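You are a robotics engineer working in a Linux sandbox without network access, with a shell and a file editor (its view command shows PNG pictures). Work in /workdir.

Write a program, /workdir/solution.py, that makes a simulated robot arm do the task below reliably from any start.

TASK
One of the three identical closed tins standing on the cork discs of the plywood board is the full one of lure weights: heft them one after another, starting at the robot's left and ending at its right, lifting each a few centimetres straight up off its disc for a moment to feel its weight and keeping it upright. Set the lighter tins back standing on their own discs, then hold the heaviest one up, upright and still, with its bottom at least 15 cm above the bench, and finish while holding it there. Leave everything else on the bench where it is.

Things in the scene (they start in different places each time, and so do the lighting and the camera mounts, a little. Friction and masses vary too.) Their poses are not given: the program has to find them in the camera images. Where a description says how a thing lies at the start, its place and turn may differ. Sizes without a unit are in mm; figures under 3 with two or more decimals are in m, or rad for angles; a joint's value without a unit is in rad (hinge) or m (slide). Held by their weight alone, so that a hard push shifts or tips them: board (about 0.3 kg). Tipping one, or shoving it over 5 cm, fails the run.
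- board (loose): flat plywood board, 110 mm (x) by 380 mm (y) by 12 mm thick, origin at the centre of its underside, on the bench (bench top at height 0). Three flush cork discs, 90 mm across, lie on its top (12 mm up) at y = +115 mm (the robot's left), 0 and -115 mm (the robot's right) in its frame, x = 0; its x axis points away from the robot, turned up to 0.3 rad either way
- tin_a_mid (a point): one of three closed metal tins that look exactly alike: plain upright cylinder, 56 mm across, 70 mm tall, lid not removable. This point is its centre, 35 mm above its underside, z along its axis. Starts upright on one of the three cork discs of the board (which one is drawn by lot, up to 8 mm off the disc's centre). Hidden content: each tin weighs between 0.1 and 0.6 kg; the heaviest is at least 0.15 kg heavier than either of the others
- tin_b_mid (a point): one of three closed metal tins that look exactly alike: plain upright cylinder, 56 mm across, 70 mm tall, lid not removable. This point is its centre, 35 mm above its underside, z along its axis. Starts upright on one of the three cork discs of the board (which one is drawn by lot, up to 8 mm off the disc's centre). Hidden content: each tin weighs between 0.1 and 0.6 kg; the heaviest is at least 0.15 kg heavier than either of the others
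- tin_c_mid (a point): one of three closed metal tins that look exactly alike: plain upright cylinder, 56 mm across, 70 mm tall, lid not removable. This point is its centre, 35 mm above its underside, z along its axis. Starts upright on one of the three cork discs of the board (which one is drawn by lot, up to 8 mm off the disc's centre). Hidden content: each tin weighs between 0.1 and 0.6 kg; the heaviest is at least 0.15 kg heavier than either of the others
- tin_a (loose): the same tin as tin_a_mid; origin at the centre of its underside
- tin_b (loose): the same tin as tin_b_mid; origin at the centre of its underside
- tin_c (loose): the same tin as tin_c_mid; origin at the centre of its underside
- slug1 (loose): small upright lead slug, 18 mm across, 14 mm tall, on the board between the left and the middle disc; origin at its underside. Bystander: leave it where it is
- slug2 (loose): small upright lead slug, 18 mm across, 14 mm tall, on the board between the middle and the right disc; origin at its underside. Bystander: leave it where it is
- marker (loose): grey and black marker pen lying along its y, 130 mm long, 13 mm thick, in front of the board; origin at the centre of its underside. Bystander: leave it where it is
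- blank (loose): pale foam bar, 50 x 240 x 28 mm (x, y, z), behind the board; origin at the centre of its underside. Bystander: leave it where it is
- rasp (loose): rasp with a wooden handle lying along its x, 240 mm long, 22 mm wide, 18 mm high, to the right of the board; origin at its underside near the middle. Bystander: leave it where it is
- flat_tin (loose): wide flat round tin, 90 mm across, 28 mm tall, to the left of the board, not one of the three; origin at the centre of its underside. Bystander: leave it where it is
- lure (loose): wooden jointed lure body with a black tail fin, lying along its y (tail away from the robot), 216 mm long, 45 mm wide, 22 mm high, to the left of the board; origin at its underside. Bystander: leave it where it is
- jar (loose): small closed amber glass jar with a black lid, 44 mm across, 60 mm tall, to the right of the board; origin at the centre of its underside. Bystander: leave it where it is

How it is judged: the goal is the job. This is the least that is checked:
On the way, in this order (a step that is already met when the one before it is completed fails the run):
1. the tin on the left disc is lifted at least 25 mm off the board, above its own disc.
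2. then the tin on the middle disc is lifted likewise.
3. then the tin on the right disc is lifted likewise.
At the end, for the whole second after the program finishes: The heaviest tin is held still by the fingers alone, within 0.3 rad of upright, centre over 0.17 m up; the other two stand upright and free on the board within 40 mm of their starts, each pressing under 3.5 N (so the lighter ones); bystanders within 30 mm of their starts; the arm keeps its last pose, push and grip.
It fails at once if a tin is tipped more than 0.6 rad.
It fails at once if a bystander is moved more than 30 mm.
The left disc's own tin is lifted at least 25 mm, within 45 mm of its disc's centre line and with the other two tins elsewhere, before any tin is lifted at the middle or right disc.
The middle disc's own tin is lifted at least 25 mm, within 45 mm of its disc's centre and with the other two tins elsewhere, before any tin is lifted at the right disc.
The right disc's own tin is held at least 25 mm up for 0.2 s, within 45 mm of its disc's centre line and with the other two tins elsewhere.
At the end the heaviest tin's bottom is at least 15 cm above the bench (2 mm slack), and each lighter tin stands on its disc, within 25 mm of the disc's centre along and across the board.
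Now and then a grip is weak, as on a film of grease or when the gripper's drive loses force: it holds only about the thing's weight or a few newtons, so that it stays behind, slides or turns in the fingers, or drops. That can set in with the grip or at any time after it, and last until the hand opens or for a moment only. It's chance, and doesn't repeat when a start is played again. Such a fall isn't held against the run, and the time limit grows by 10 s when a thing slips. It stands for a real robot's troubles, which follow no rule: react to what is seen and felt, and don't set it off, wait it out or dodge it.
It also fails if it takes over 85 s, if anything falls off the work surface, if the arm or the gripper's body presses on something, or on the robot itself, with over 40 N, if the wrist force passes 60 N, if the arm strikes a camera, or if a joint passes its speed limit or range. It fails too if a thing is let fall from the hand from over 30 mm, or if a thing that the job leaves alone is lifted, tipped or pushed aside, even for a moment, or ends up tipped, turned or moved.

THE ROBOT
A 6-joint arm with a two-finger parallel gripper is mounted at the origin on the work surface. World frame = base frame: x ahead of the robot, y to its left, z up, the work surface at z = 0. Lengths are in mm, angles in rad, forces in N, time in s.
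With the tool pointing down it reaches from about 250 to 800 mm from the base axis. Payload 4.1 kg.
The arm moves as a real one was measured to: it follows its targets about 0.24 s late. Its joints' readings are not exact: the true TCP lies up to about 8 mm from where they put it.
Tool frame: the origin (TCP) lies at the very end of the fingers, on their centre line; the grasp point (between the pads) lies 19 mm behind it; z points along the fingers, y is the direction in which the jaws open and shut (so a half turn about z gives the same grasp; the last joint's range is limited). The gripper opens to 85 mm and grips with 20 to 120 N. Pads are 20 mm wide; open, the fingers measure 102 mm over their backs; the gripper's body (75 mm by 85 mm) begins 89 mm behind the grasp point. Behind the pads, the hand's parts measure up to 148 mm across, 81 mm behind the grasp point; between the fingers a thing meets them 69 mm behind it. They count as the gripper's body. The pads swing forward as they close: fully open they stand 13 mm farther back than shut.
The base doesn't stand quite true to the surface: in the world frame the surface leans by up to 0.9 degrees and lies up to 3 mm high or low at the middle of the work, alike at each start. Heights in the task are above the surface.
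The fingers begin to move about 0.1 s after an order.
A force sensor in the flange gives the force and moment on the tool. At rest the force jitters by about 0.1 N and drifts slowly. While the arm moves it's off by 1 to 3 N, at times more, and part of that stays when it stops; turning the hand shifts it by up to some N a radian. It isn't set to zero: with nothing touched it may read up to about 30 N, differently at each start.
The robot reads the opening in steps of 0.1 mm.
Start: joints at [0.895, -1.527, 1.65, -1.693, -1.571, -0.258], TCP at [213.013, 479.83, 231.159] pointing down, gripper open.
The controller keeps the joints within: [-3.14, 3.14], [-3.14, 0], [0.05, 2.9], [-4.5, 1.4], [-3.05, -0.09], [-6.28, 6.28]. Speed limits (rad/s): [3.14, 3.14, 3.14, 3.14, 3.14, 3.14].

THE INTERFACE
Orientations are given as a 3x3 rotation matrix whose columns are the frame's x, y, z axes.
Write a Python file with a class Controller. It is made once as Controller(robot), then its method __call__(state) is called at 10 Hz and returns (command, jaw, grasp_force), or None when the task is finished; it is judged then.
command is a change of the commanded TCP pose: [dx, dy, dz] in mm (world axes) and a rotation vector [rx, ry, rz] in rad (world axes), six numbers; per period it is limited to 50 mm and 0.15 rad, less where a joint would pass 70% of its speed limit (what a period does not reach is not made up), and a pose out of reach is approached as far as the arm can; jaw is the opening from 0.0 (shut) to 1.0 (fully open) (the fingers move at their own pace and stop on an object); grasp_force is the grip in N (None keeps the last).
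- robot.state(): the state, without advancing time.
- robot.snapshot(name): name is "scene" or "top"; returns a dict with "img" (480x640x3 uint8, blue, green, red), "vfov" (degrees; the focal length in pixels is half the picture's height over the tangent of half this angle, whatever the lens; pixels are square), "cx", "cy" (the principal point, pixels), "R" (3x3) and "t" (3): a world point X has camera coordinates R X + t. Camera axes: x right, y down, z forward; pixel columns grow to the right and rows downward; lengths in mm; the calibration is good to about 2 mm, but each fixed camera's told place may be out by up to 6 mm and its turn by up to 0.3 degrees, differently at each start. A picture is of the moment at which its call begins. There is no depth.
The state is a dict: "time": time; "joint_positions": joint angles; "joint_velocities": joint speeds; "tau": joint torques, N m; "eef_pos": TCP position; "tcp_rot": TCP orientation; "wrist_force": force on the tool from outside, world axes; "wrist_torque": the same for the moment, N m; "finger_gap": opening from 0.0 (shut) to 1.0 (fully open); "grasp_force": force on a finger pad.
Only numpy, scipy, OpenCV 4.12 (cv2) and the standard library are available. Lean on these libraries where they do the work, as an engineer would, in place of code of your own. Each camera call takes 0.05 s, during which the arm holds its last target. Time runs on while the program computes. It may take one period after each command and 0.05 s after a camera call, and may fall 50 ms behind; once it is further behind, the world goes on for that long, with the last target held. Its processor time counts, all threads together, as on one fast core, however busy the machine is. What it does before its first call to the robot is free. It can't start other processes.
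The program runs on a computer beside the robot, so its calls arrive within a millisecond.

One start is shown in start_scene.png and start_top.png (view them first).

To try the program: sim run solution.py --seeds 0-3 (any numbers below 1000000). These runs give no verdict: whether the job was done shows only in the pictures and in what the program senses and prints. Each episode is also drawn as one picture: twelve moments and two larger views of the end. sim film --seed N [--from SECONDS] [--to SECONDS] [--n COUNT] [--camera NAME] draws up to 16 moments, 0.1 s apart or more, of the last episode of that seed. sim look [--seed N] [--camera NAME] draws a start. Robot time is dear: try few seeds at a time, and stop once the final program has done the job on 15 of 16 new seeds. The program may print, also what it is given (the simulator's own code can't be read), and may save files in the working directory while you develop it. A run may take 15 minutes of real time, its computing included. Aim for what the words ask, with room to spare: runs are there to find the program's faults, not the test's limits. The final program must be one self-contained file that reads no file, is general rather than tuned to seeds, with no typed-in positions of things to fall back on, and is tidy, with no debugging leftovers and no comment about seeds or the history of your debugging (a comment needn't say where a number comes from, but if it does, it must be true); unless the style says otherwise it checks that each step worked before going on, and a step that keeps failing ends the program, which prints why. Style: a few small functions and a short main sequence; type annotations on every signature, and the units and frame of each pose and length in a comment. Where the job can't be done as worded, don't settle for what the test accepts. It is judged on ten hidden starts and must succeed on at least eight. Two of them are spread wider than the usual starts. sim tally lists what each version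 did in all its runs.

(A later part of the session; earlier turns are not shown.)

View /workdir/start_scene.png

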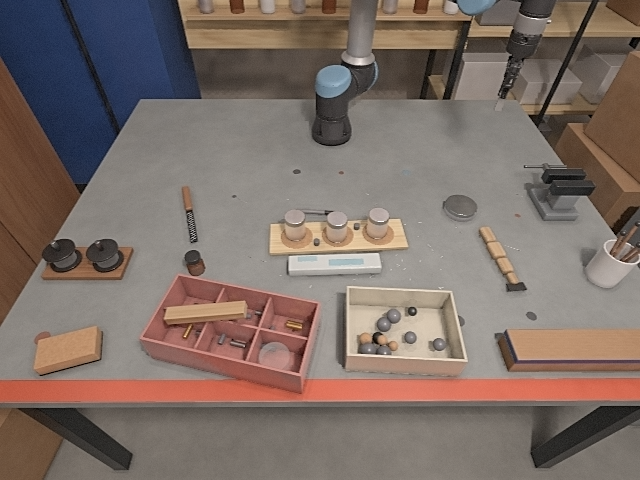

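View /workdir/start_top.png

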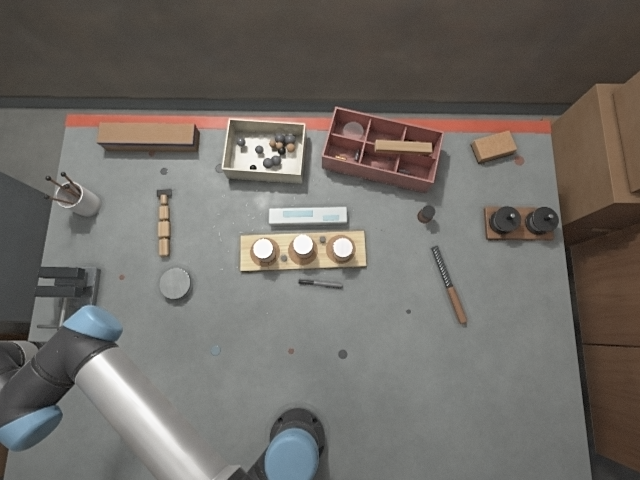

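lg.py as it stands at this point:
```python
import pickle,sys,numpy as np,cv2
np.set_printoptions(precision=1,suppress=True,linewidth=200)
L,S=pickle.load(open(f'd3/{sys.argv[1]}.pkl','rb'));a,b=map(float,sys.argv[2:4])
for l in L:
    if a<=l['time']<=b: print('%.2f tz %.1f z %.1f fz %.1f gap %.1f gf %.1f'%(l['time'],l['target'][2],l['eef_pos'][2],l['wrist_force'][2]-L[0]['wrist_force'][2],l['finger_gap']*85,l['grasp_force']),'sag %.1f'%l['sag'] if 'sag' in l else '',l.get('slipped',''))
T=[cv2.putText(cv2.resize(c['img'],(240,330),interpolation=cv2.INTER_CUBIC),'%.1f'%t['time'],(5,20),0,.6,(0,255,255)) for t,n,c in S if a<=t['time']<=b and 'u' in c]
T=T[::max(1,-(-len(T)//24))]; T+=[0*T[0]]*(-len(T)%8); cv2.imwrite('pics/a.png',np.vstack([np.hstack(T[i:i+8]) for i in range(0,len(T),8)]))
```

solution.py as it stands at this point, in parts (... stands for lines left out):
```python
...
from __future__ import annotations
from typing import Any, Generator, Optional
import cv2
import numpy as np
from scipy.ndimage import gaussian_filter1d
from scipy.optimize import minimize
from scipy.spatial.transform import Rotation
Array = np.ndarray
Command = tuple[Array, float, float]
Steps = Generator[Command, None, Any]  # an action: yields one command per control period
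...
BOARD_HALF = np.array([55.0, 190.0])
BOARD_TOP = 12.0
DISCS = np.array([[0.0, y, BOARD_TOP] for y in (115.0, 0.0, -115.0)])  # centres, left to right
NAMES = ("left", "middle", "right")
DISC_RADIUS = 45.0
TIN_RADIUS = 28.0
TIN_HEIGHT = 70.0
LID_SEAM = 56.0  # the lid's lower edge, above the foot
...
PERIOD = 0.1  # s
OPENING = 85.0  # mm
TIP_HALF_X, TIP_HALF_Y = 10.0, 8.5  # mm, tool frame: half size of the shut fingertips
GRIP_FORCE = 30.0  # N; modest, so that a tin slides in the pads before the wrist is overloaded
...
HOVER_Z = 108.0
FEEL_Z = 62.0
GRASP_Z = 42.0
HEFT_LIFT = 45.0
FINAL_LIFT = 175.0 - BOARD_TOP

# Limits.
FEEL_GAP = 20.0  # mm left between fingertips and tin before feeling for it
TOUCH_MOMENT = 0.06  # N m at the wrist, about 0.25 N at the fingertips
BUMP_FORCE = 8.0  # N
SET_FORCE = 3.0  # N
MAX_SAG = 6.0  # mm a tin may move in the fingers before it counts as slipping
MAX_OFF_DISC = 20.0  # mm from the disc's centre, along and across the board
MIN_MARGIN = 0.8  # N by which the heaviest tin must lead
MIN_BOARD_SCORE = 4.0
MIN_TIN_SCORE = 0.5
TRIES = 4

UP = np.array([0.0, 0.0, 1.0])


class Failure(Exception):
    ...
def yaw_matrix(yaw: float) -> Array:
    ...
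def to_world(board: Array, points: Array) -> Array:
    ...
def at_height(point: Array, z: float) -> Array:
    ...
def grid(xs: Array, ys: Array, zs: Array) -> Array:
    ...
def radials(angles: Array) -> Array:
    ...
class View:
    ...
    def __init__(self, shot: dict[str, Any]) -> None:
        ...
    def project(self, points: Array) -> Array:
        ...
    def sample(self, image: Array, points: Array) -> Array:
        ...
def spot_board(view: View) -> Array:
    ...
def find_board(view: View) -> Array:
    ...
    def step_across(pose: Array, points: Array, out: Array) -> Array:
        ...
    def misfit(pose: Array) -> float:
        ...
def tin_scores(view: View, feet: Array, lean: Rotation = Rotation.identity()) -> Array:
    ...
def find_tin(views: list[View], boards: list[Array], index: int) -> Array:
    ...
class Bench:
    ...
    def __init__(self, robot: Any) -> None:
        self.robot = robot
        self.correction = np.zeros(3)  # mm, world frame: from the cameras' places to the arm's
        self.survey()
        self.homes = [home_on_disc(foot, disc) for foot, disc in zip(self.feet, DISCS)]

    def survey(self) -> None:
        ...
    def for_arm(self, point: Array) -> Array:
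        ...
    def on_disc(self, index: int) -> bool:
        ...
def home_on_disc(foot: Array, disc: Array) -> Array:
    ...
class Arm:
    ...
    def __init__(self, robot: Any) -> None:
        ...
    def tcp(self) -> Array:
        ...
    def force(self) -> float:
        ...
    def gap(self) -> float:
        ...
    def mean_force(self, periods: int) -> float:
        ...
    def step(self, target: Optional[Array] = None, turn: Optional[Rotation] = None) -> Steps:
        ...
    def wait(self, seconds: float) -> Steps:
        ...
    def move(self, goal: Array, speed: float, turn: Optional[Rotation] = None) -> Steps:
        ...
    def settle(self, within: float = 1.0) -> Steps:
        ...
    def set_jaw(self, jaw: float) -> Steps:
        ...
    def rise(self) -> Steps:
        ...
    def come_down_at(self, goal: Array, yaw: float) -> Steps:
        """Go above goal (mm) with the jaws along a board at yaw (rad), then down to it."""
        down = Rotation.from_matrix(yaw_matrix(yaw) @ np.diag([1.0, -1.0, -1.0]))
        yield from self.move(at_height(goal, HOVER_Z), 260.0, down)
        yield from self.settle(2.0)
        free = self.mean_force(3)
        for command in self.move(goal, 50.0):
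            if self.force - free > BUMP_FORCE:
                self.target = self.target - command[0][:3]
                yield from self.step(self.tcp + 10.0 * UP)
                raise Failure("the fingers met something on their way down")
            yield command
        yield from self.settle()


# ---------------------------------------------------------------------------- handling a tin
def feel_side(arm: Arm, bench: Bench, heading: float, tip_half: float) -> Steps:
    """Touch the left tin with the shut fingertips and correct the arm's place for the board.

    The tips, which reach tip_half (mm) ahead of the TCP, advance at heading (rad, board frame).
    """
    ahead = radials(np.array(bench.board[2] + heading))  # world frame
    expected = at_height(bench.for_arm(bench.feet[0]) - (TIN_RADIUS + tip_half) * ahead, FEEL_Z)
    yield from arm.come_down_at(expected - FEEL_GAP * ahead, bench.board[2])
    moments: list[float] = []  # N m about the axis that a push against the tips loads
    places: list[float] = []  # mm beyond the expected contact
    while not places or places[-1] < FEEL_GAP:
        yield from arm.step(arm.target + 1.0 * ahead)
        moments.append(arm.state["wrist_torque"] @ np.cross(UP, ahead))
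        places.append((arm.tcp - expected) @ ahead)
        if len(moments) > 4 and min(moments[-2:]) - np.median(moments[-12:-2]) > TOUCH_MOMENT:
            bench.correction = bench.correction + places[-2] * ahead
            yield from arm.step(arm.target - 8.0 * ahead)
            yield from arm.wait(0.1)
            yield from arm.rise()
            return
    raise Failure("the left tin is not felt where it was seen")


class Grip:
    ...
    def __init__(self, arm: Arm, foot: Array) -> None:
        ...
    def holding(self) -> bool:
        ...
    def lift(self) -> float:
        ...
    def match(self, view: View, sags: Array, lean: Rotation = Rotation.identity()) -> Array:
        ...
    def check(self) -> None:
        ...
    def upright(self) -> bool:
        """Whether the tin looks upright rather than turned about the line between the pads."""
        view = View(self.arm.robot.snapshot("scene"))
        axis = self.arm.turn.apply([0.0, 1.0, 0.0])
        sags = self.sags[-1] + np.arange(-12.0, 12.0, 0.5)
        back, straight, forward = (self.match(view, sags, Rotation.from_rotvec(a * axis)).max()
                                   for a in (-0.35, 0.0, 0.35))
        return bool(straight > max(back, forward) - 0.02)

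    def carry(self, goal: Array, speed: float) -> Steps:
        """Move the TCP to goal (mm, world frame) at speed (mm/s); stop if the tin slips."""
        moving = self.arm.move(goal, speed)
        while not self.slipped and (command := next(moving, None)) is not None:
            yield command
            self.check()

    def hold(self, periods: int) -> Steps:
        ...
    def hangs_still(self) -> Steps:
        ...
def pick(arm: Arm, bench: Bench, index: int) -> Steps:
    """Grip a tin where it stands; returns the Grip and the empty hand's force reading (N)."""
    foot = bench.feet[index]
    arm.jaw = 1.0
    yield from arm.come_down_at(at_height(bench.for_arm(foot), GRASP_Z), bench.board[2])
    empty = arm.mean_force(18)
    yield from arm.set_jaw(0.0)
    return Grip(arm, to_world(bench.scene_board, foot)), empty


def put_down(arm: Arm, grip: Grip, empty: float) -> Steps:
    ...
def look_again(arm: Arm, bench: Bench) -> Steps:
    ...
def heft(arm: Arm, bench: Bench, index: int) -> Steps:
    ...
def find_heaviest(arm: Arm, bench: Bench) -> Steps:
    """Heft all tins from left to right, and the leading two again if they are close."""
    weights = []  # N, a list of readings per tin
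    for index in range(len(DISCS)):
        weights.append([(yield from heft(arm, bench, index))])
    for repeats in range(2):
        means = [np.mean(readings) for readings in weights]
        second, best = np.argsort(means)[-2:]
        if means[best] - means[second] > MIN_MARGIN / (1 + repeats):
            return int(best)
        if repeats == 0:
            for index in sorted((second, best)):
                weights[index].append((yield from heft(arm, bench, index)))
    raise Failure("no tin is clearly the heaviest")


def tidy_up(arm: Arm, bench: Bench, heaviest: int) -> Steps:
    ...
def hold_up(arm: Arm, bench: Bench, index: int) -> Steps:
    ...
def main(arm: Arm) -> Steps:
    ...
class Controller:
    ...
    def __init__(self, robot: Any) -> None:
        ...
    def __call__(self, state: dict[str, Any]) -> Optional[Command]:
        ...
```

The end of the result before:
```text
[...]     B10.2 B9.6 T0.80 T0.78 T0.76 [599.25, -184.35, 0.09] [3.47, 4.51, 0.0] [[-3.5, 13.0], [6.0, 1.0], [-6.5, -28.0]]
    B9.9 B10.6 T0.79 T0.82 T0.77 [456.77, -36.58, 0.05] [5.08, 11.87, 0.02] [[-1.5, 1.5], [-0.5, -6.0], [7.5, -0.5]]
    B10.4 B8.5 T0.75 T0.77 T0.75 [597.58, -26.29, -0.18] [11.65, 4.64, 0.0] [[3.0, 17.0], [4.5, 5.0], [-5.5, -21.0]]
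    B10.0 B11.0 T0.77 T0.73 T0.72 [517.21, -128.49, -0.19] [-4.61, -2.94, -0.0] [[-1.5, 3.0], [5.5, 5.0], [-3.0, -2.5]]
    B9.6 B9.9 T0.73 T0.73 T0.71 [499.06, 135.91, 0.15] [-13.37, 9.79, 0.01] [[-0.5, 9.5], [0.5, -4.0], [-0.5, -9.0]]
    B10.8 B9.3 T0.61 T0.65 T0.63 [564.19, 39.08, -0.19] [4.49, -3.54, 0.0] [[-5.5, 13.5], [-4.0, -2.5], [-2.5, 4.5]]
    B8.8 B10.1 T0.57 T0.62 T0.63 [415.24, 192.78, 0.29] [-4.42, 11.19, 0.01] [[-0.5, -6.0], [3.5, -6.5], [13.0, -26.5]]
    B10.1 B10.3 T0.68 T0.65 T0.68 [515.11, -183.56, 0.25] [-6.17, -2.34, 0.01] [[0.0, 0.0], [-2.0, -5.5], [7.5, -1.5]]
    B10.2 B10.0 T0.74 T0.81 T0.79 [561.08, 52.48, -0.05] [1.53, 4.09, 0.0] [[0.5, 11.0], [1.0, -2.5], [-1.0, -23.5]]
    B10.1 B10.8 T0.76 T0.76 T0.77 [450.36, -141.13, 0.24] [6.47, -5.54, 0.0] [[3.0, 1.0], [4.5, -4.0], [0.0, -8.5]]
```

```bash
cd /workdir; rm d3/*; sed -i 's/^MIN_TIN_SCORE = 0.5/MIN_TIN_SCORE = 0.45/; s/places\[-1\] < FEEL_GAP:/places[-1] < 1.5 * FEEL_GAP:/' solution.py; cat solution.py devtail.py > dev.py
cp dev.py cal.py; cat >> cal.py <<'E'
def main(arm):
    bench=Bench(arm.robot)
    grip,e=yield from pick(arm,bench,1)
    yield from grip.carry(arm.target+FINAL_LIFT*UP,90.)
    t0=arm.turn; ax=t0.apply([0,1.,0])
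    for a in(0,-.28,.28):
        yield from arm.move(arm.target,50,Rotation.from_rotvec(a*ax)*t0); yield from arm.wait(.7); grip.check(); grip.check(); print(a,grip.upright(),grip.sags[-1])
E
sim run cal.py --seeds 5; sim run dev.py --seeds 125-130
```

```text
seed 5: ran (13.14 s, 0.39 s of it while the program computed)
  peaks (forces smoothed over 0.04 s; joint_speed as a share of its limit): {'wrist_N': 8.59, 'joint_speed': 0.4}
  printed:
      t 0.5 survey [474.9 106.2 -12.6] [array([-14. ,  22.5]), array([-3.5,  5.5]), array([0.5, 5. ])]
      lean scores [0.31, 0.37, 0.45, 0.33, 0.32]
    0 True 1.5
      lean scores [0.51, 0.49, 0.41, 0.34, 0.26]
    -0.28 False 1.5
      lean scores [0.32, 0.36, 0.43, 0.56, 0.53]
    0.28 False 1.0
      final sags [1.5, 1.5, 1.0] tcp [472.1 112.1 204.8]
      log d3/32346.pkl
seed 5 drawn, picture: /workdir/pics/film_49_5.png
1 run
seed 125: ran (55.01 s, 0.76 s of it while the program computed)
  peaks (forces smoothed over 0.04 s; joint_speed as a share of its limit): {'wrist_N': 13.25, 'joint_speed': 0.31}
  printed:
      t 0.5 survey [564.2  39.1 -18.9] [array([-5., 14.]), array([-4. , -2.5]), array([-2.5,  4.5])]
      t 7.0 corr [-0.   3.5  0. ]
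      t 12.8 corr [4.7 3.5 0. ]
      t 21.7 down lift 0.3 sag 0.0..4.0
    The left tin weighs 5.52 N.
      t 31.1 down lift 0.5 sag -3.5..2.5
    The middle tin weighs 2.44 N.
      t 40.7 down lift 0.4 sag -1.0..1.0
    The right tin weighs 1.64 N.
      t 44.5 survey [564.3  39.2 -18.9] [array([ 0.5, -2. ]), array([-0.5, -1. ]), array([0.5, 1.5])]
      lean scores [0.32, 0.41, 0.47, 0.36, 0.36]
    Holding up the left tin.
      final sags [0.5, 1.5, 1.5, 2.5, 2.0, 2.0, 2.0, 2.5, 2.5, 1.5, 1.5, 1.5, 1.5, 2.0, 2.0, 2.0, 2.0, 2.0, 2.0, 2.0, 2.0, 2.0, 2.0, 2.0, 2.0, 2.0] tcp [591.  152.6 204.5]
      log d3/131842.pkl
seed 126: ran (55.2 s, 0.75 s of it while the program computed)
  peaks (forces smoothed over 0.04 s; joint_speed as a share of its limit): {'wrist_N': 13.49, 'joint_speed': 0.3}
  printed:
      t 0.5 survey [415.3 192.8  29. ] [array([-1. , -5.5]), array([ 3.5, -6.5]), array([ 13. , -26.5])]
      t 6.9 corr [ 0.  -3.6  0. ]
      t 12.6 corr [ 3.6 -3.6  0. ]
      t 21.8 down lift 0.5 sag -1.5..6.5
    The left tin weighs 2.51 N.
      t 31.7 down lift 0.6 sag -1.0..4.0
    The middle tin weighs 1.26 N.
      t 41.6 down lift 0.8 sag -2.5..2.0
    The right tin weighs 4.72 N.
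      t 44.8 survey [415.6 192.5  29.1] [array([ 4. , -0.5]), array([-1. , -2.5]), array([ 4. , -9.5])]
      lean scores [0.28, 0.35, 0.42, 0.29, 0.22]
    Holding up the right tin.
      final sags [1.5, 0.0, -0.5, -0.5, -4.0, -5.0, -0.5, -2.0, -2.0, -1.0, -1.0, -1.0, -1.5, -1.0, -1.0, -1.0, -1.0, -1.0, -1.0, -1.0, -1.0, -1.0, -1.0, -1.0, -1.0, -1.0] tcp [459.4  72.  204.6]
      log d3/107879.pkl
seed 127: ran (57.32 s, 0.77 s of it while the program computed)
  peaks (forces smoothed over 0.04 s; joint_speed as a share of its limit): {'wrist_N': 11.18, 'joint_speed': 0.35}
  printed:
      t 0.5 survey [ 515.1 -183.6   25. ] [array([0., 0.]), array([-2. , -5.5]), array([ 7.5, -1.5])]
      t 8.1 corr [ 0.  -3.7  0. ]
      t 13.9 corr [ 4.7 -3.7  0. ]
      t 22.2 down lift 0.5 sag -1.5..5.5
    The left tin weighs 4.92 N.
      t 32.2 down lift 0.5 sag -1.5..5.0
    The middle tin weighs 1.38 N.
      t 41.9 down lift 0.5 sag -4.5..2.5
    The right tin weighs 2.47 N.
      t 46.3 survey [ 515.1 -183.8   24.9] [array([ 2.5, -1. ]), array([ 3.5, -0.5]), array([0. , 1.5])]
      lean scores [0.29, 0.32, 0.3, 0.27, 0.2]
    Holding up the left tin.
      final sags [1.5, 0.5, 1.0, 0.5, 0.5, -3.5, -2.5, -2.5, -2.5, -2.5, -2.0, -2.0, -2.0, -5.0, -1.0, -1.0, -1.0, 0.0, 0.0, 0.0, 0.0, 0.0, 0.0, -0.5, -0.5, -0.5] tcp [494.7 -75.  204.6]
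      log d3/71054.pkl
seed 128: ran (55.95 s, 0.75 s of it while the program computed)
  peaks (forces smoothed over 0.04 s; joint_speed as a share of its limit): {'wrist_N': 11.58, 'joint_speed': 0.31}
  printed:
      t 0.5 survey [561.1  52.5  -5.2] [array([ 0.5, 11. ]), array([ 1. , -2.5]), array([ -1. , -23.5])]
      t 7.2 corr [-0.   0.4  0. ]
      t 13.0 corr [4.7 0.4 0. ]
      t 21.8 down lift 0.4 sag 0.0..4.0
    The left tin weighs 1.33 N.
      t 31.4 down lift 0.6 sag -0.5..2.0
    The middle tin weighs 5.08 N.
      t 41.5 down lift 0.7 sag 0.0..3.0
    The right tin weighs 2.41 N.
      t 45.2 survey [561.2  52.4  -4.9] [array([ 2.5, -1. ]), array([-1.,  0.]), array([ 0. , -2.5])]
      lean scores [0.31, 0.41, 0.6, 0.38, 0.37]
    Holding up the middle tin.
      final sags [1.5, 1.5, 1.0, 2.0, 2.5, 2.5, 2.5, 3.5, 3.0, 2.5, 3.0, 4.0, 4.0, 4.0, 4.0, 4.0, 4.0, 4.0, 4.0, 4.0, 4.0, 4.0, 4.0, 4.0, 4.0, 4.0] tcp [564.6  52.7 204.5]
      log d3/48889.pkl
seed 129: ran (57.49 s, 0.79 s of it while the program computed)
  peaks (forces smoothed over 0.04 s; joint_speed as a share of its limit): {'wrist_N': 20.05, 'joint_speed': 0.37}
  printed:
      t 0.5 survey [ 450.4 -141.1   24.2] [array([3., 1.]), array([ 4.5, -4. ]), array([ 0. , -8.5])]
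      t 7.4 corr [-0.   0.3  0. ]
      t 13.3 corr [5.6 0.3 0. ]
      t 22.4 down lift 0.4 sag 0.0..4.0
    The left tin weighs 1.37 N.
      t 32.1 down lift 0.5 sag 0.0..2.0
    The middle tin weighs 5.21 N.
      t 42.0 down lift 0.5 sag 0.0..2.0
    The right tin weighs 2.14 N.
      t 46.3 survey [ 450.1 -141.    24.3] [array([ 3., -2.]), array([ 0.5, -1. ]), array([ 0., -1.])]
      lean scores [0.38, 0.48, 0.65, 0.48, 0.41]
    Holding up the middle tin.
      final sags [0.5, 1.0, 1.0, 1.5, 1.5, 1.5, 1.0, 1.0, 1.5, 1.5, 1.5, 2.0, 2.0, 2.0, 2.0, 2.0, 2.0, 2.0, 2.0, 2.0, 2.0, 2.0, 2.0, 2.0, 2.0, 2.0] tcp [ 456.  -140.   204.6]
      log d3/1251.pkl
seed 130: ran (58.66 s, 0.76 s of it while the program computed)
  peaks (forces smoothed over 0.04 s; joint_speed as a share of its limit): {'wrist_N': 12.02, 'joint_speed': 0.33}
  printed:
      t 0.5 survey [ 577.8 -120.3   -5.2] [array([-12. ,  28.5]), array([ 8.5, -2.5]), array([  5., -24.])]
      t 7.9 corr [ 0.  -2.6  0. ]
      t 13.9 corr [ 6.6 -2.6  0. ]
      t 23.3 down lift 0.2 sag -5.0..4.0
    The left tin weighs 2.47 N.
      t 32.9 down lift 0.5 sag -1.5..1.5
    The middle tin weighs 1.40 N.
      t 42.7 down lift 0.7 sag -4.0..2.0
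    The right tin weighs 5.37 N.
      t 47.1 survey [ 578.2 -120.2   -5.4] [array([-1.5,  7. ]), array([-0.5,  0. ]), array([ 1. , -3.5])]
      lean scores [0.3, 0.36, 0.38, 0.36, 0.33]
    Holding up the right tin.
      final sags [-0.5, -1.0, -1.0, -0.5, 1.0, -5.0, 2.0, 2.0, 2.0, 2.0, 2.5, 2.5, 2.5, 2.5, 2.5, 2.5, 2.0, 2.0, 2.5, 2.5, 2.5, 2.5, 2.5, 2.5, 2.5, 2.5] tcp [ 579.  -241.4  204.4]
      log d3/24134.pkl
seed 125 drawn, picture: /workdir/pics/film_55_125.png
seed 126 drawn, picture: /workdir/pics/film_55_126.png
seed 127 drawn, picture: /workdir/pics/film_55_127.png
seed 128 drawn, picture: /workdir/pics/film_55_128.png
seed 129 drawn, picture: /workdir/pics/film_55_129.png
seed 130 drawn, picture: /workdir/pics/film_55_130.png
6 run
```

```bash
cd /workdir; python3 lg.py 71054 51 58 >/dev/null; cp pics/a.png pics/b.png; python3 lg.py 107879 17 21 > /dev/null; python3 -c "
import cv2,numpy as np
cv2.imwrite('pics/a.png',np.vstack([cv2.imread('pics/b.png')[:660],cv2.imread('pics/a.png')[:660]]))"
```

View /workdir/pics/a.png

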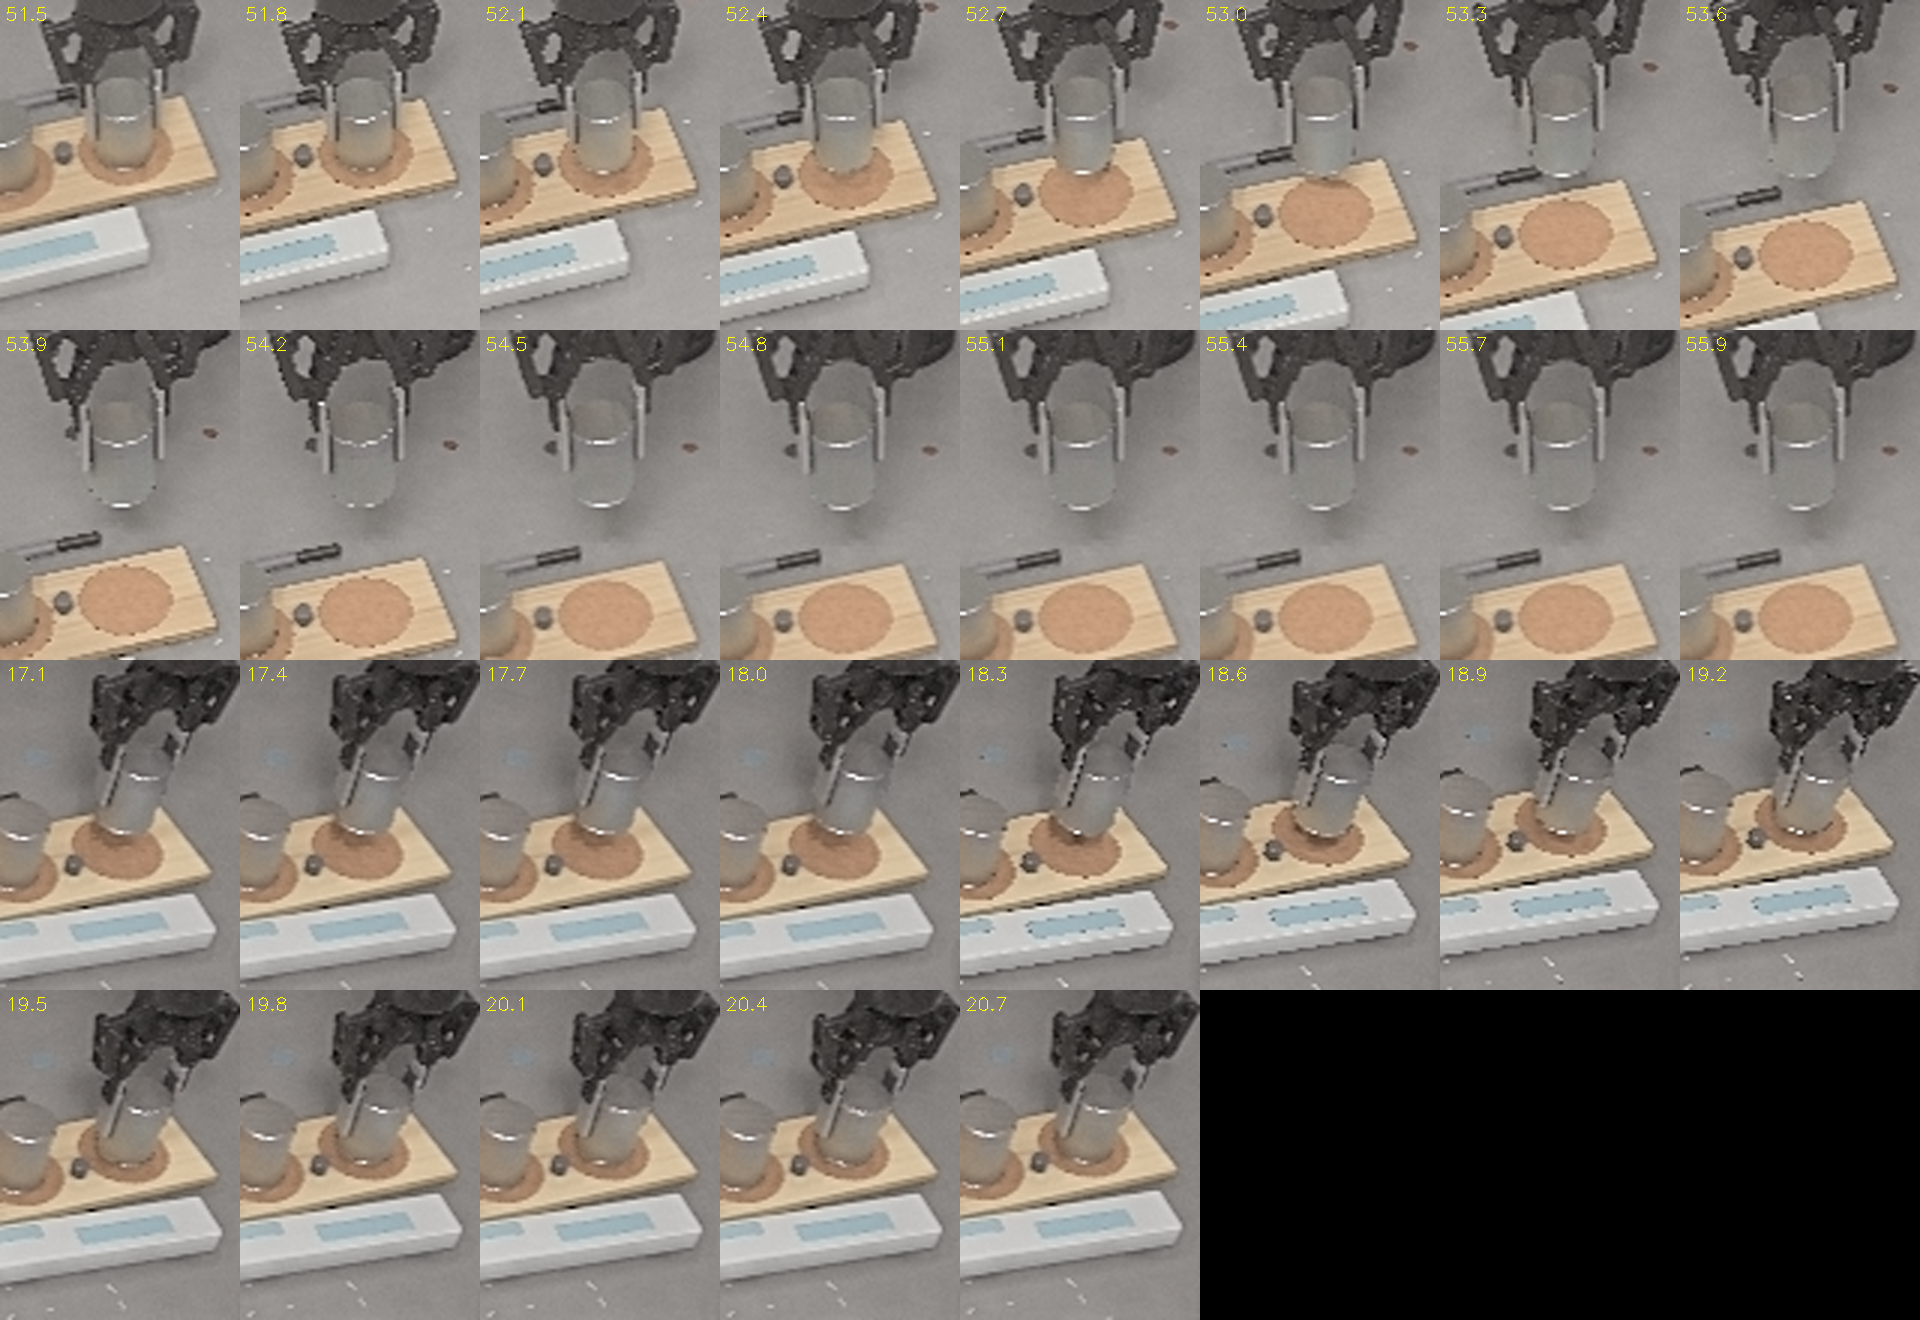

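```bash
cd /workdir; cat > rp3.py <<'E'
exec(open('replay.py').read().split('G=[]')[0])
from solution import *
G=[]
_c=Grip.check;_u=Grip.upright
def ck(s): _c(s); G.append((s.arm.robot.last,s.arm.tcp+s.hang,s.lift,s.arm.turn))
def up(s): s.arm.robot.snapshot('scene'); return _u(s)
Grip.check=ck;Grip.upright=up
def view(c,sig,eps):
    v=View(c)
    gx, gy = (cv2.Scharr(v.lab, -1, *order, scale=1 / 32) for order in ((1, 0), (0, 1)))
    w=np.float32([[1,2.25,2.25]]);xx,yy,xy=(cv2.transform(a*b,w) for a,b in((gx,gx),(gy,gy),(gx,gy)))
    if sig: xx,yy,xy=(cv2.GaussianBlur(a,(0,0),sig) for a in(xx,yy,xy))
    v.edges=cv2.merge([p/(xx+yy+eps) for p in(xx-yy,2*xy)]);return v
def match(v,foot,sags,lean=Rotation.identity()):
    c=35*UP; sc=tin_scores(v,foot+c-lean.apply(c)+grid(0.,np.arange(-6,7,1.5),-sags),lean)
    return gaussian_filter1d(sc.reshape(-1,len(sags)),3.,mode='nearest').max(0)
for f in sorted(glob.glob('d3/*.pkl')):
    if '32346' in f: continue
    L,SN=pickle.load(open(f,'rb')); c=Controller(Rob(L,SN)); G.clear()
    with contextlib.redirect_stdout(io.StringIO()):
        for l in L: c(l)
    print(f)
    for sig,eps in[(0,4),(.6,4),(.6,8),(0,10),(0,2)]:
        m=[];z=[];zs=np.arange(-5,50,.5)
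        for c,foot,lift,turn in G:
            if lift<8: continue
            v=view(c,sig,eps);sc=match(v,foot,zs);al=6+.03*lift
            m.append(sc[zs<=al].max()-sc[(zs>al+3)&(zs<lift+4)].max());z.append(zs[zs<=al+3][sc[zs<=al+3].argmax()])
        print('  ',sig,eps,'margin %.2f %.2f sag %.1f %.1f'%(min(m),np.percentile(m,10),min(z),max(z)),'lean',[round(float(match(v,foot,np.arange(-12,12,.5),Rotation.from_rotvec(a*turn.apply([0,1,0]))).max()),2) for a in(-.35,0,.35)])
E
python3 rp3.py
```

```text
d3/107879.pkl
   0 4 margin 0.01 0.06 sag -5.0 7.5 lean [0.3, 0.41, 0.24]
   0.6 4 margin 0.00 0.05 sag -5.0 7.5 lean [0.33, 0.48, 0.27]
   0.6 8 margin 0.01 0.05 sag -5.0 7.0 lean [0.29, 0.42, 0.23]
   0 10 margin 0.02 0.07 sag -5.0 6.5 lean [0.25, 0.35, 0.19]
   0 2 margin 0.01 0.05 sag -5.0 7.5 lean [0.33, 0.45, 0.26]
d3/1251.pkl
   0 4 margin 0.15 0.17 sag 0.5 4.0 lean [0.38, 0.66, 0.41]
   0.6 4 margin 0.10 0.13 sag -2.0 4.0 lean [0.45, 0.67, 0.45]
   0.6 8 margin 0.12 0.14 sag -1.5 4.0 lean [0.4, 0.63, 0.42]
   0 10 margin 0.16 0.18 sag 0.5 4.0 lean [0.34, 0.6, 0.37]
   0 2 margin 0.13 0.17 sag 0.5 4.0 lean [0.4, 0.69, 0.42]
d3/131842.pkl
   0 4 margin 0.06 0.11 sag -2.0 4.0 lean [0.31, 0.47, 0.36]
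   0.6 4 margin 0.05 0.12 sag -3.0 3.0 lean [0.34, 0.5, 0.41]
   0.6 8 margin 0.05 0.11 sag -3.0 3.0 lean [0.31, 0.44, 0.36]
   0 10 margin 0.06 0.11 sag -2.5 3.5 lean [0.27, 0.39, 0.31]
   0 2 margin 0.05 0.11 sag -2.0 4.5 lean [0.32, 0.51, 0.4]
d3/24134.pkl
   0 4 margin 0.03 0.13 sag -5.0 4.0 lean [0.31, 0.38, 0.34]
   0.6 4 margin 0.02 0.13 sag -5.0 3.5 lean [0.33, 0.4, 0.39]
   0.6 8 margin 0.03 0.12 sag -5.0 3.0 lean [0.3, 0.37, 0.35]
   0 10 margin 0.05 0.12 sag -5.0 3.5 lean [0.27, 0.33, 0.29]
   0 2 margin 0.01 0.13 sag -5.0 4.5 lean [0.33, 0.4, 0.36]
d3/48889.pkl
   0 4 margin 0.16 0.22 sag -0.5 4.0 lean [0.31, 0.6, 0.37]
   0.6 4 margin 0.14 0.17 sag -2.0 4.5 lean [0.38, 0.64, 0.42]
   0.6 8 margin 0.15 0.17 sag -1.5 4.5 lean [0.36, 0.59, 0.38]
   0 10 margin 0.16 0.22 sag -0.5 4.5 lean [0.28, 0.54, 0.32]
   0 2 margin 0.15 0.21 sag -0.5 4.0 lean [0.33, 0.64, 0.4]
d3/71054.pkl
   0 4 margin 0.03 0.06 sag -5.0 5.5 lean [0.28, 0.3, 0.2]
   0.6 4 margin 0.02 0.07 sag -5.0 5.5 lean [0.32, 0.37, 0.23]
   0.6 8 margin 0.03 0.07 sag -5.0 5.0 lean [0.28, 0.32, 0.2]
   0 10 margin 0.04 0.07 sag -5.0 5.0 lean [0.23, 0.24, 0.17]
   0 2 margin 0.02 0.05 sag -5.0 6.0 lean [0.32, 0.34, 0.21]
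```

```bash
cd /workdir; python3 - <<'E'
s=open('solution.py').read()
def rep(a,b):
    global s
    assert s.count(a)==1,a
    s=s.replace(a,b)
rep("MAX_SAG = 6.0","MAX_SAG = 9.0")
rep("max(back, forward) - 0.02","max(back, forward) - 0.05")
rep("arm.target + 1.0 * ahead","arm.target + 0.8 * ahead")
rep('''            if self.force - free > BUMP_FORCE:
                self.target = self.target - command[0][:3]
                yield from self.step(self.tcp + 10.0 * UP)
                raise Failure("the fingers met something on their way down")
            yield command
''','''            yield command
            if self.force - free > BUMP_FORCE:
                yield from self.step(self.tcp + 10.0 * UP)
                raise Failure("the fingers met something on their way down")
''')
rep('''    for repeats in range(2):
        means = [np.mean(readings) for readings in weights]
        second, best = np.argsort(means)[-2:]
        if means[best] - means[second] > MIN_MARGIN / (1 + repeats):
            return int(best)
        if repeats == 0:
            for index in sorted((second, best)):
                weights[index].append((yield from heft(arm, bench, index)))
    raise Failure("no tin is clearly the heaviest")
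''','''    second, best = np.argsort(weights)[-2:]
    if weights[best] - weights[second] < MIN_MARGIN:
        for index in sorted((second, best)):
            weights[index] = (weights[index] + (yield from heft(arm, bench, index))) / 2
        second, best = np.argsort(weights)[-2:]
        if weights[best] - weights[second] < MIN_MARGIN / 2:
            raise Failure("no tin is clearly the heaviest")
    return int(best)
''')
rep("    weights = []  # N, a list of readings per tin\n","    weights = []  # N\n")
rep("weights.append([(yield from heft(arm, bench, index))])","weights.append((yield from heft(arm, bench, index)))")
rep('''"""Heft all tins from left to right, and the leading two again if they are close."""''','''"""Heft the tins left to right, the leading two again if close; returns the heaviest's index."""''')
rep("of {} \n" if 0 else "self.homes = [home_on_disc(foot, disc) for foot, disc in zip(self.feet, DISCS)]","self.homes = list(map(home_on_disc, self.feet, DISCS))  # mm, board frame")
rep("MIN_BOARD_SCORE = 4.0\nMIN_TIN_SCORE = 0.45","MIN_BOARD_SCORE = 4.0  # Lab units by which the board is yellower than its surroundings\nMIN_TIN_SCORE = 0.45  # see tin_scores")
rep("        arm.jaw = 1.0\n" if 0 else '''    """Grip a tin where it stands;''','''    """Grip a tin where it stands;''')
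open('solution.py','w').write(s)
E
awk 'length>100{print FILENAME": "FNR}' solution.py; sim run solution.py --seeds 1000-1007
```

```text
seed 1000: ran (68.3 s, 1.25 s of it while the program computed)
  peaks (forces smoothed over 0.04 s; joint_speed as a share of its limit): {'wrist_N': 13.88, 'joint_speed': 0.32}
  printed:
    The left tin slipped; taking it afresh.
    The left tin weighs 4.81 N.
    The middle tin weighs 2.56 N.
    The right tin weighs 1.25 N.
    Holding up the left tin.
seed 1001: ran (58.03 s, 0.88 s of it while the program computed)
  peaks (forces smoothed over 0.04 s; joint_speed as a share of its limit): {'wrist_N': 13.94, 'joint_speed': 0.34}
  printed:
    The left tin weighs 5.10 N.
    The middle tin weighs 2.42 N.
    The right tin weighs 1.44 N.
    Holding up the left tin.
seed 1002: ran (56.13 s, 0.83 s of it while the program computed)
  peaks (forces smoothed over 0.04 s; joint_speed as a share of its limit): {'wrist_N': 18.29, 'joint_speed': 0.36}
  printed:
    The left tin weighs 2.40 N.
    The middle tin weighs 1.31 N.
    The right tin weighs 4.32 N.
    Holding up the right tin.
seed 1003: ran (58.97 s, 0.87 s of it while the program computed)
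  peaks (forces smoothed over 0.04 s; joint_speed as a share of its limit): {'wrist_N': 16.31, 'joint_speed': 0.36}
  printed:
    The left tin weighs 4.58 N.
    The middle tin weighs 1.29 N.
    The right tin weighs 2.65 N.
    Holding up the left tin.
seed 1004: ran (79.56 s, 1.41 s of it while the program computed)
  peaks (forces smoothed over 0.04 s; joint_speed as a share of its limit): {'wrist_N': 16.11, 'joint_speed': 0.36}
  printed:
    The left tin slipped; taking it afresh.
    The left tin weighs 1.94 N.
    The middle tin weighs 5.36 N.
    The right tin weighs 1.91 N.
    The middle tin slipped; taking it afresh.
    Holding up the middle tin.
seed 1005: ran (54.7 s, 0.7 s of it while the program computed)
  peaks (forces smoothed over 0.04 s; joint_speed as a share of its limit): {'wrist_N': 12.53, 'joint_speed': 0.27}
  printed:
    The left tin weighs 5.16 N.
    The middle tin weighs 2.56 N.
    The right tin weighs 1.94 N.
    Holding up the left tin.
seed 1006: ran (57.02 s, 0.77 s of it while the program computed)
  peaks (forces smoothed over 0.04 s; joint_speed as a share of its limit): {'wrist_N': 15.48, 'joint_speed': 0.4}
  printed:
    The left tin weighs 2.47 N.
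    The middle tin weighs 1.71 N.
    The right tin weighs 4.52 N.
    Holding up the right tin.
seed 1007: ran (56.06 s, 0.76 s of it while the program computed)
  peaks (forces smoothed over 0.04 s; joint_speed as a share of its limit): {'wrist_N': 13.78, 'joint_speed': 0.28}
  printed:
    The left tin weighs 1.47 N.
    The middle tin weighs 5.16 N.
    The right tin weighs 2.76 N.
    Holding up the middle tin.
seed 1000 drawn, picture: /workdir/pics/film_63_1000.png
seed 1001 drawn, picture: /workdir/pics/film_63_1001.png
seed 1002 drawn, picture: /workdir/pics/film_63_1002.png
seed 1003 drawn, picture: /workdir/pics/film_63_1003.png
seed 1004 drawn, picture: /workdir/pics/film_63_1004.png
seed 1005 drawn, picture: /workdir/pics/film_63_1005.png
seed 1006 drawn, picture: /workdir/pics/film_63_1006.png
seed 1007 drawn, picture: /workdir/pics/film_63_1007.png
8 run
```

```bash
cd /workdir; sim run solution.py --seeds 1008-1015; sim tally; python3 -c "
import cv2,numpy as np,glob
for k,r in enumerate((range(1000,1008),range(1008,1016))):
    T=[cv2.putText(cv2.resize(cv2.imread(glob.glob(f'pics/film_*_{s}.png')[0])[675+40:675+340,600+100:600+500],None,fx=1.2,fy=1.2),str(s),(5,25),0,.8,(0,255,255),2) for s in r]
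    cv2.imwrite(f'pics/end{k}.png',np.vstack([np.hstack(T[:4]),np.hstack(T[4:])]))
cv2.imwrite('pics/a.png',np.vstack([cv2.imread(f'pics/end{k}.png') for k in(0,1)]))"
```

View /workdir/pics/a.png

```text
seed 1008: ran (55.8 s, 0.75 s of it while the program computed)
  peaks (forces smoothed over 0.04 s; joint_speed as a share of its limit): {'wrist_N': 19.74, 'joint_speed': 0.33}
  printed:
    The left tin weighs 2.47 N.
    The middle tin weighs 1.70 N.
    The right tin weighs 4.54 N.
    Holding up the right tin.
seed 1009: ran (79.38 s, 1.48 s of it while the program computed)
  peaks (forces smoothed over 0.04 s; joint_speed as a share of its limit): {'wrist_N': 14.71, 'joint_speed': 0.35}
  printed:
    The left tin slipped; taking it afresh.
    The left tin weighs 4.78 N.
    The middle tin slipped; taking it afresh.
    The middle tin weighs 1.12 N.
    The right tin weighs 2.51 N.
    Holding up the left tin.
seed 1010: ran (56.14 s, 0.79 s of it while the program computed)
  peaks (forces smoothed over 0.04 s; joint_speed as a share of its limit): {'wrist_N': 15.74, 'joint_speed': 0.31}
  printed:
    The left tin weighs 1.57 N.
    The middle tin weighs 4.70 N.
    The right tin weighs 2.26 N.
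    Holding up the middle tin.
seed 1011: ran (55.41 s, 0.76 s of it while the program computed)
  peaks (forces smoothed over 0.04 s; joint_speed as a share of its limit): {'wrist_N': 15.56, 'joint_speed': 0.33}
  printed:
    The left tin weighs 4.81 N.
    The middle tin weighs 1.49 N.
    The right tin weighs 2.38 N.
    Holding up the left tin.
seed 1012: ran (56.57 s, 0.77 s of it while the program computed)
  peaks (forces smoothed over 0.04 s; joint_speed as a share of its limit): {'wrist_N': 13.27, 'joint_speed': 0.3}
  printed:
    The left tin weighs 4.44 N.
    The middle tin weighs 2.52 N.
    The right tin weighs 1.17 N.
    Holding up the left tin.
seed 1013: ran (66.48 s, 1.13 s of it while the program computed)
  peaks (forces smoothed over 0.04 s; joint_speed as a share of its limit): {'wrist_N': 16.33, 'joint_speed': 0.32}
  printed:
    The left tin slipped; taking it afresh.
    The left tin weighs 2.55 N.
    The middle tin weighs 1.62 N.
    The right tin weighs 4.44 N.
    Holding up the right tin.
seed 1014: ran (79.71 s, 1.46 s of it while the program computed)
  peaks (forces smoothed over 0.04 s; joint_speed as a share of its limit): {'wrist_N': 16.73, 'joint_speed': 0.36}
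  printed:
    The left tin weighs 1.33 N.
    The middle tin weighs 2.22 N.
    The right tin weighs 4.84 N.
    The right tin slipped; taking it afresh.
    The right tin slipped; taking it afresh.
    Holding up the right tin.
seed 1015: ran (55.61 s, 0.76 s of it while the program computed)
  peaks (forces smoothed over 0.04 s; joint_speed as a share of its limit): {'wrist_N': 14.09, 'joint_speed': 0.29}
  printed:
    The left tin weighs 1.35 N.
    The middle tin weighs 2.48 N.
    The right tin weighs 4.96 N.
    Holding up the right tin.
seed 1008 drawn, picture: /workdir/pics/film_71_1008.png
seed 1009 drawn, picture: /workdir/pics/film_71_1009.png
seed 1010 drawn, picture: /workdir/pics/film_71_1010.png
seed 1011 drawn, picture: /workdir/pics/film_71_1011.png
seed 1012 drawn, picture: /workdir/pics/film_71_1012.png
seed 1013 drawn, picture: /workdir/pics/film_71_1013.png
seed 1014 drawn, picture: /workdir/pics/film_71_1014.png
seed 1015 drawn, picture: /workdir/pics/film_71_1015.png
8 run
version 1, probe.py: 8 runs, on seeds 0-7; peak wrist force 0 N, highest fall 0 mm, largest shift of a thing to be left alone 0 mm
version 2, probe2.py: 2 runs, on seeds 0-1; peak wrist force 27 N, highest fall 0 mm, largest shift of a thing to be left alone 0 mm
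version 3, cal.py: 2 runs, on seeds 0-1; peak wrist force 1 N, highest fall 0 mm, largest shift of a thing to be left alone 0 mm
version 4, dev.py: 2 runs, on seeds 2-3; peak wrist force 21 N, highest fall 0 mm, largest shift of a thing to be left alone 0 mm
version 5, dev.py: 4 runs, on seeds 4-7; peak wrist force 18 N, highest fall 0 mm, largest shift of a thing to be left alone 0 mm
version 6, sv.py: 30 runs, on seeds 100-129; peak wrist force 0 N, highest fall 0 mm, largest shift of a thing to be left alone 0 mm
version 7, cal.py: 1 runs, on seeds 5; peak wrist force 9 N, highest fall 0 mm, largest shift of a thing to be left alone 0 mm
version 8, dev.py: 6 runs, on seeds 125-130; peak wrist force 20 N, highest fall 0 mm, largest shift of a thing to be left alone 0 mm
version 9, solution.py as it stands: 16 runs, on seeds 1000-1015; peak wrist force 20 N, highest fall 0 mm, largest shift of a thing to be left alone 0 mm
```

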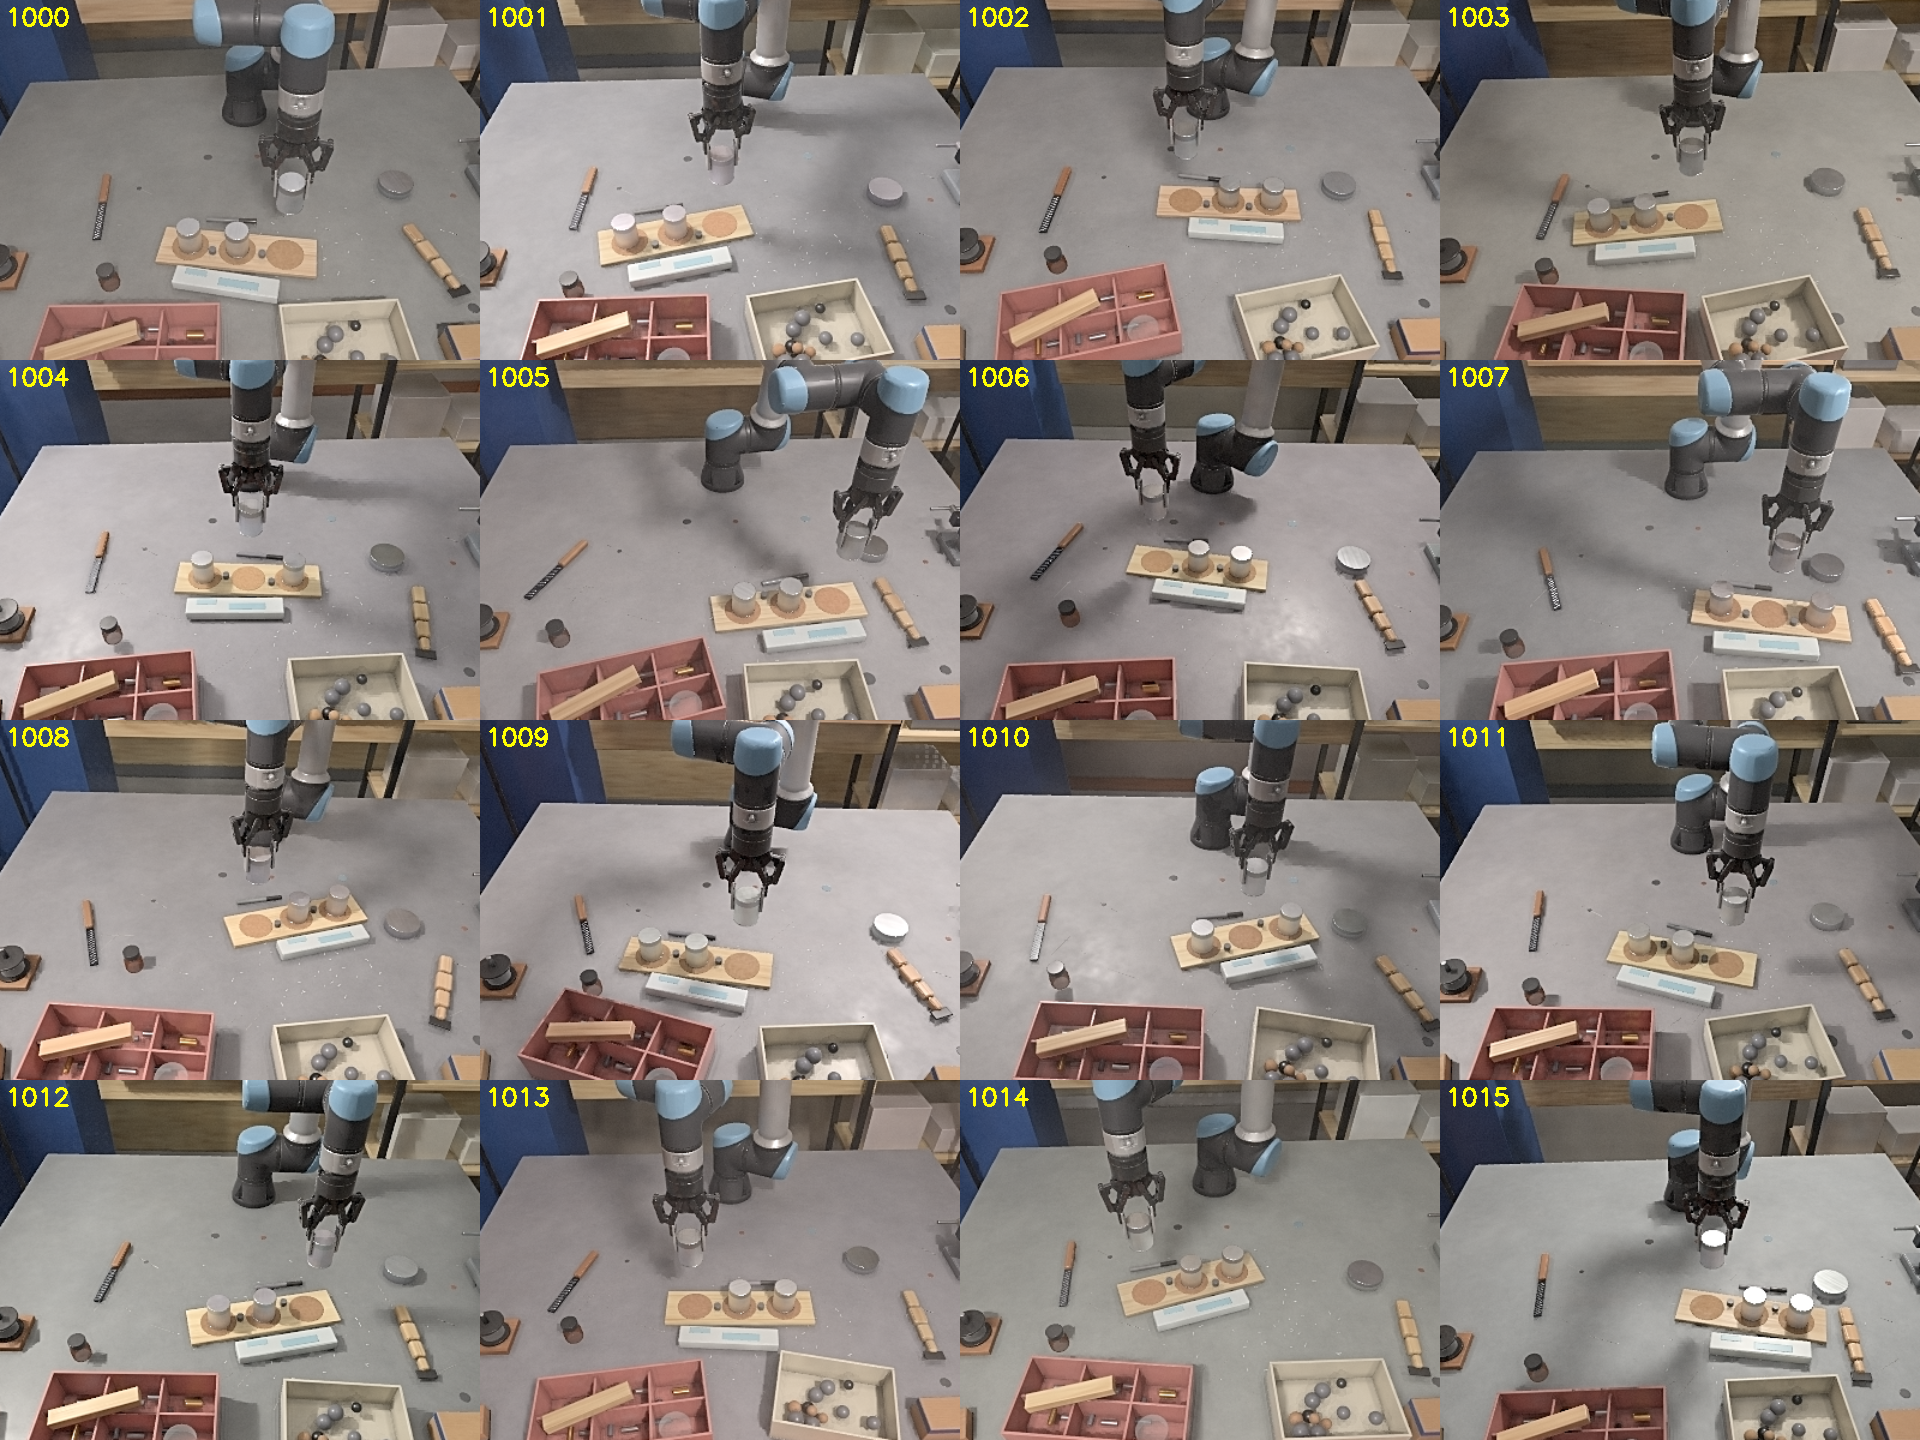

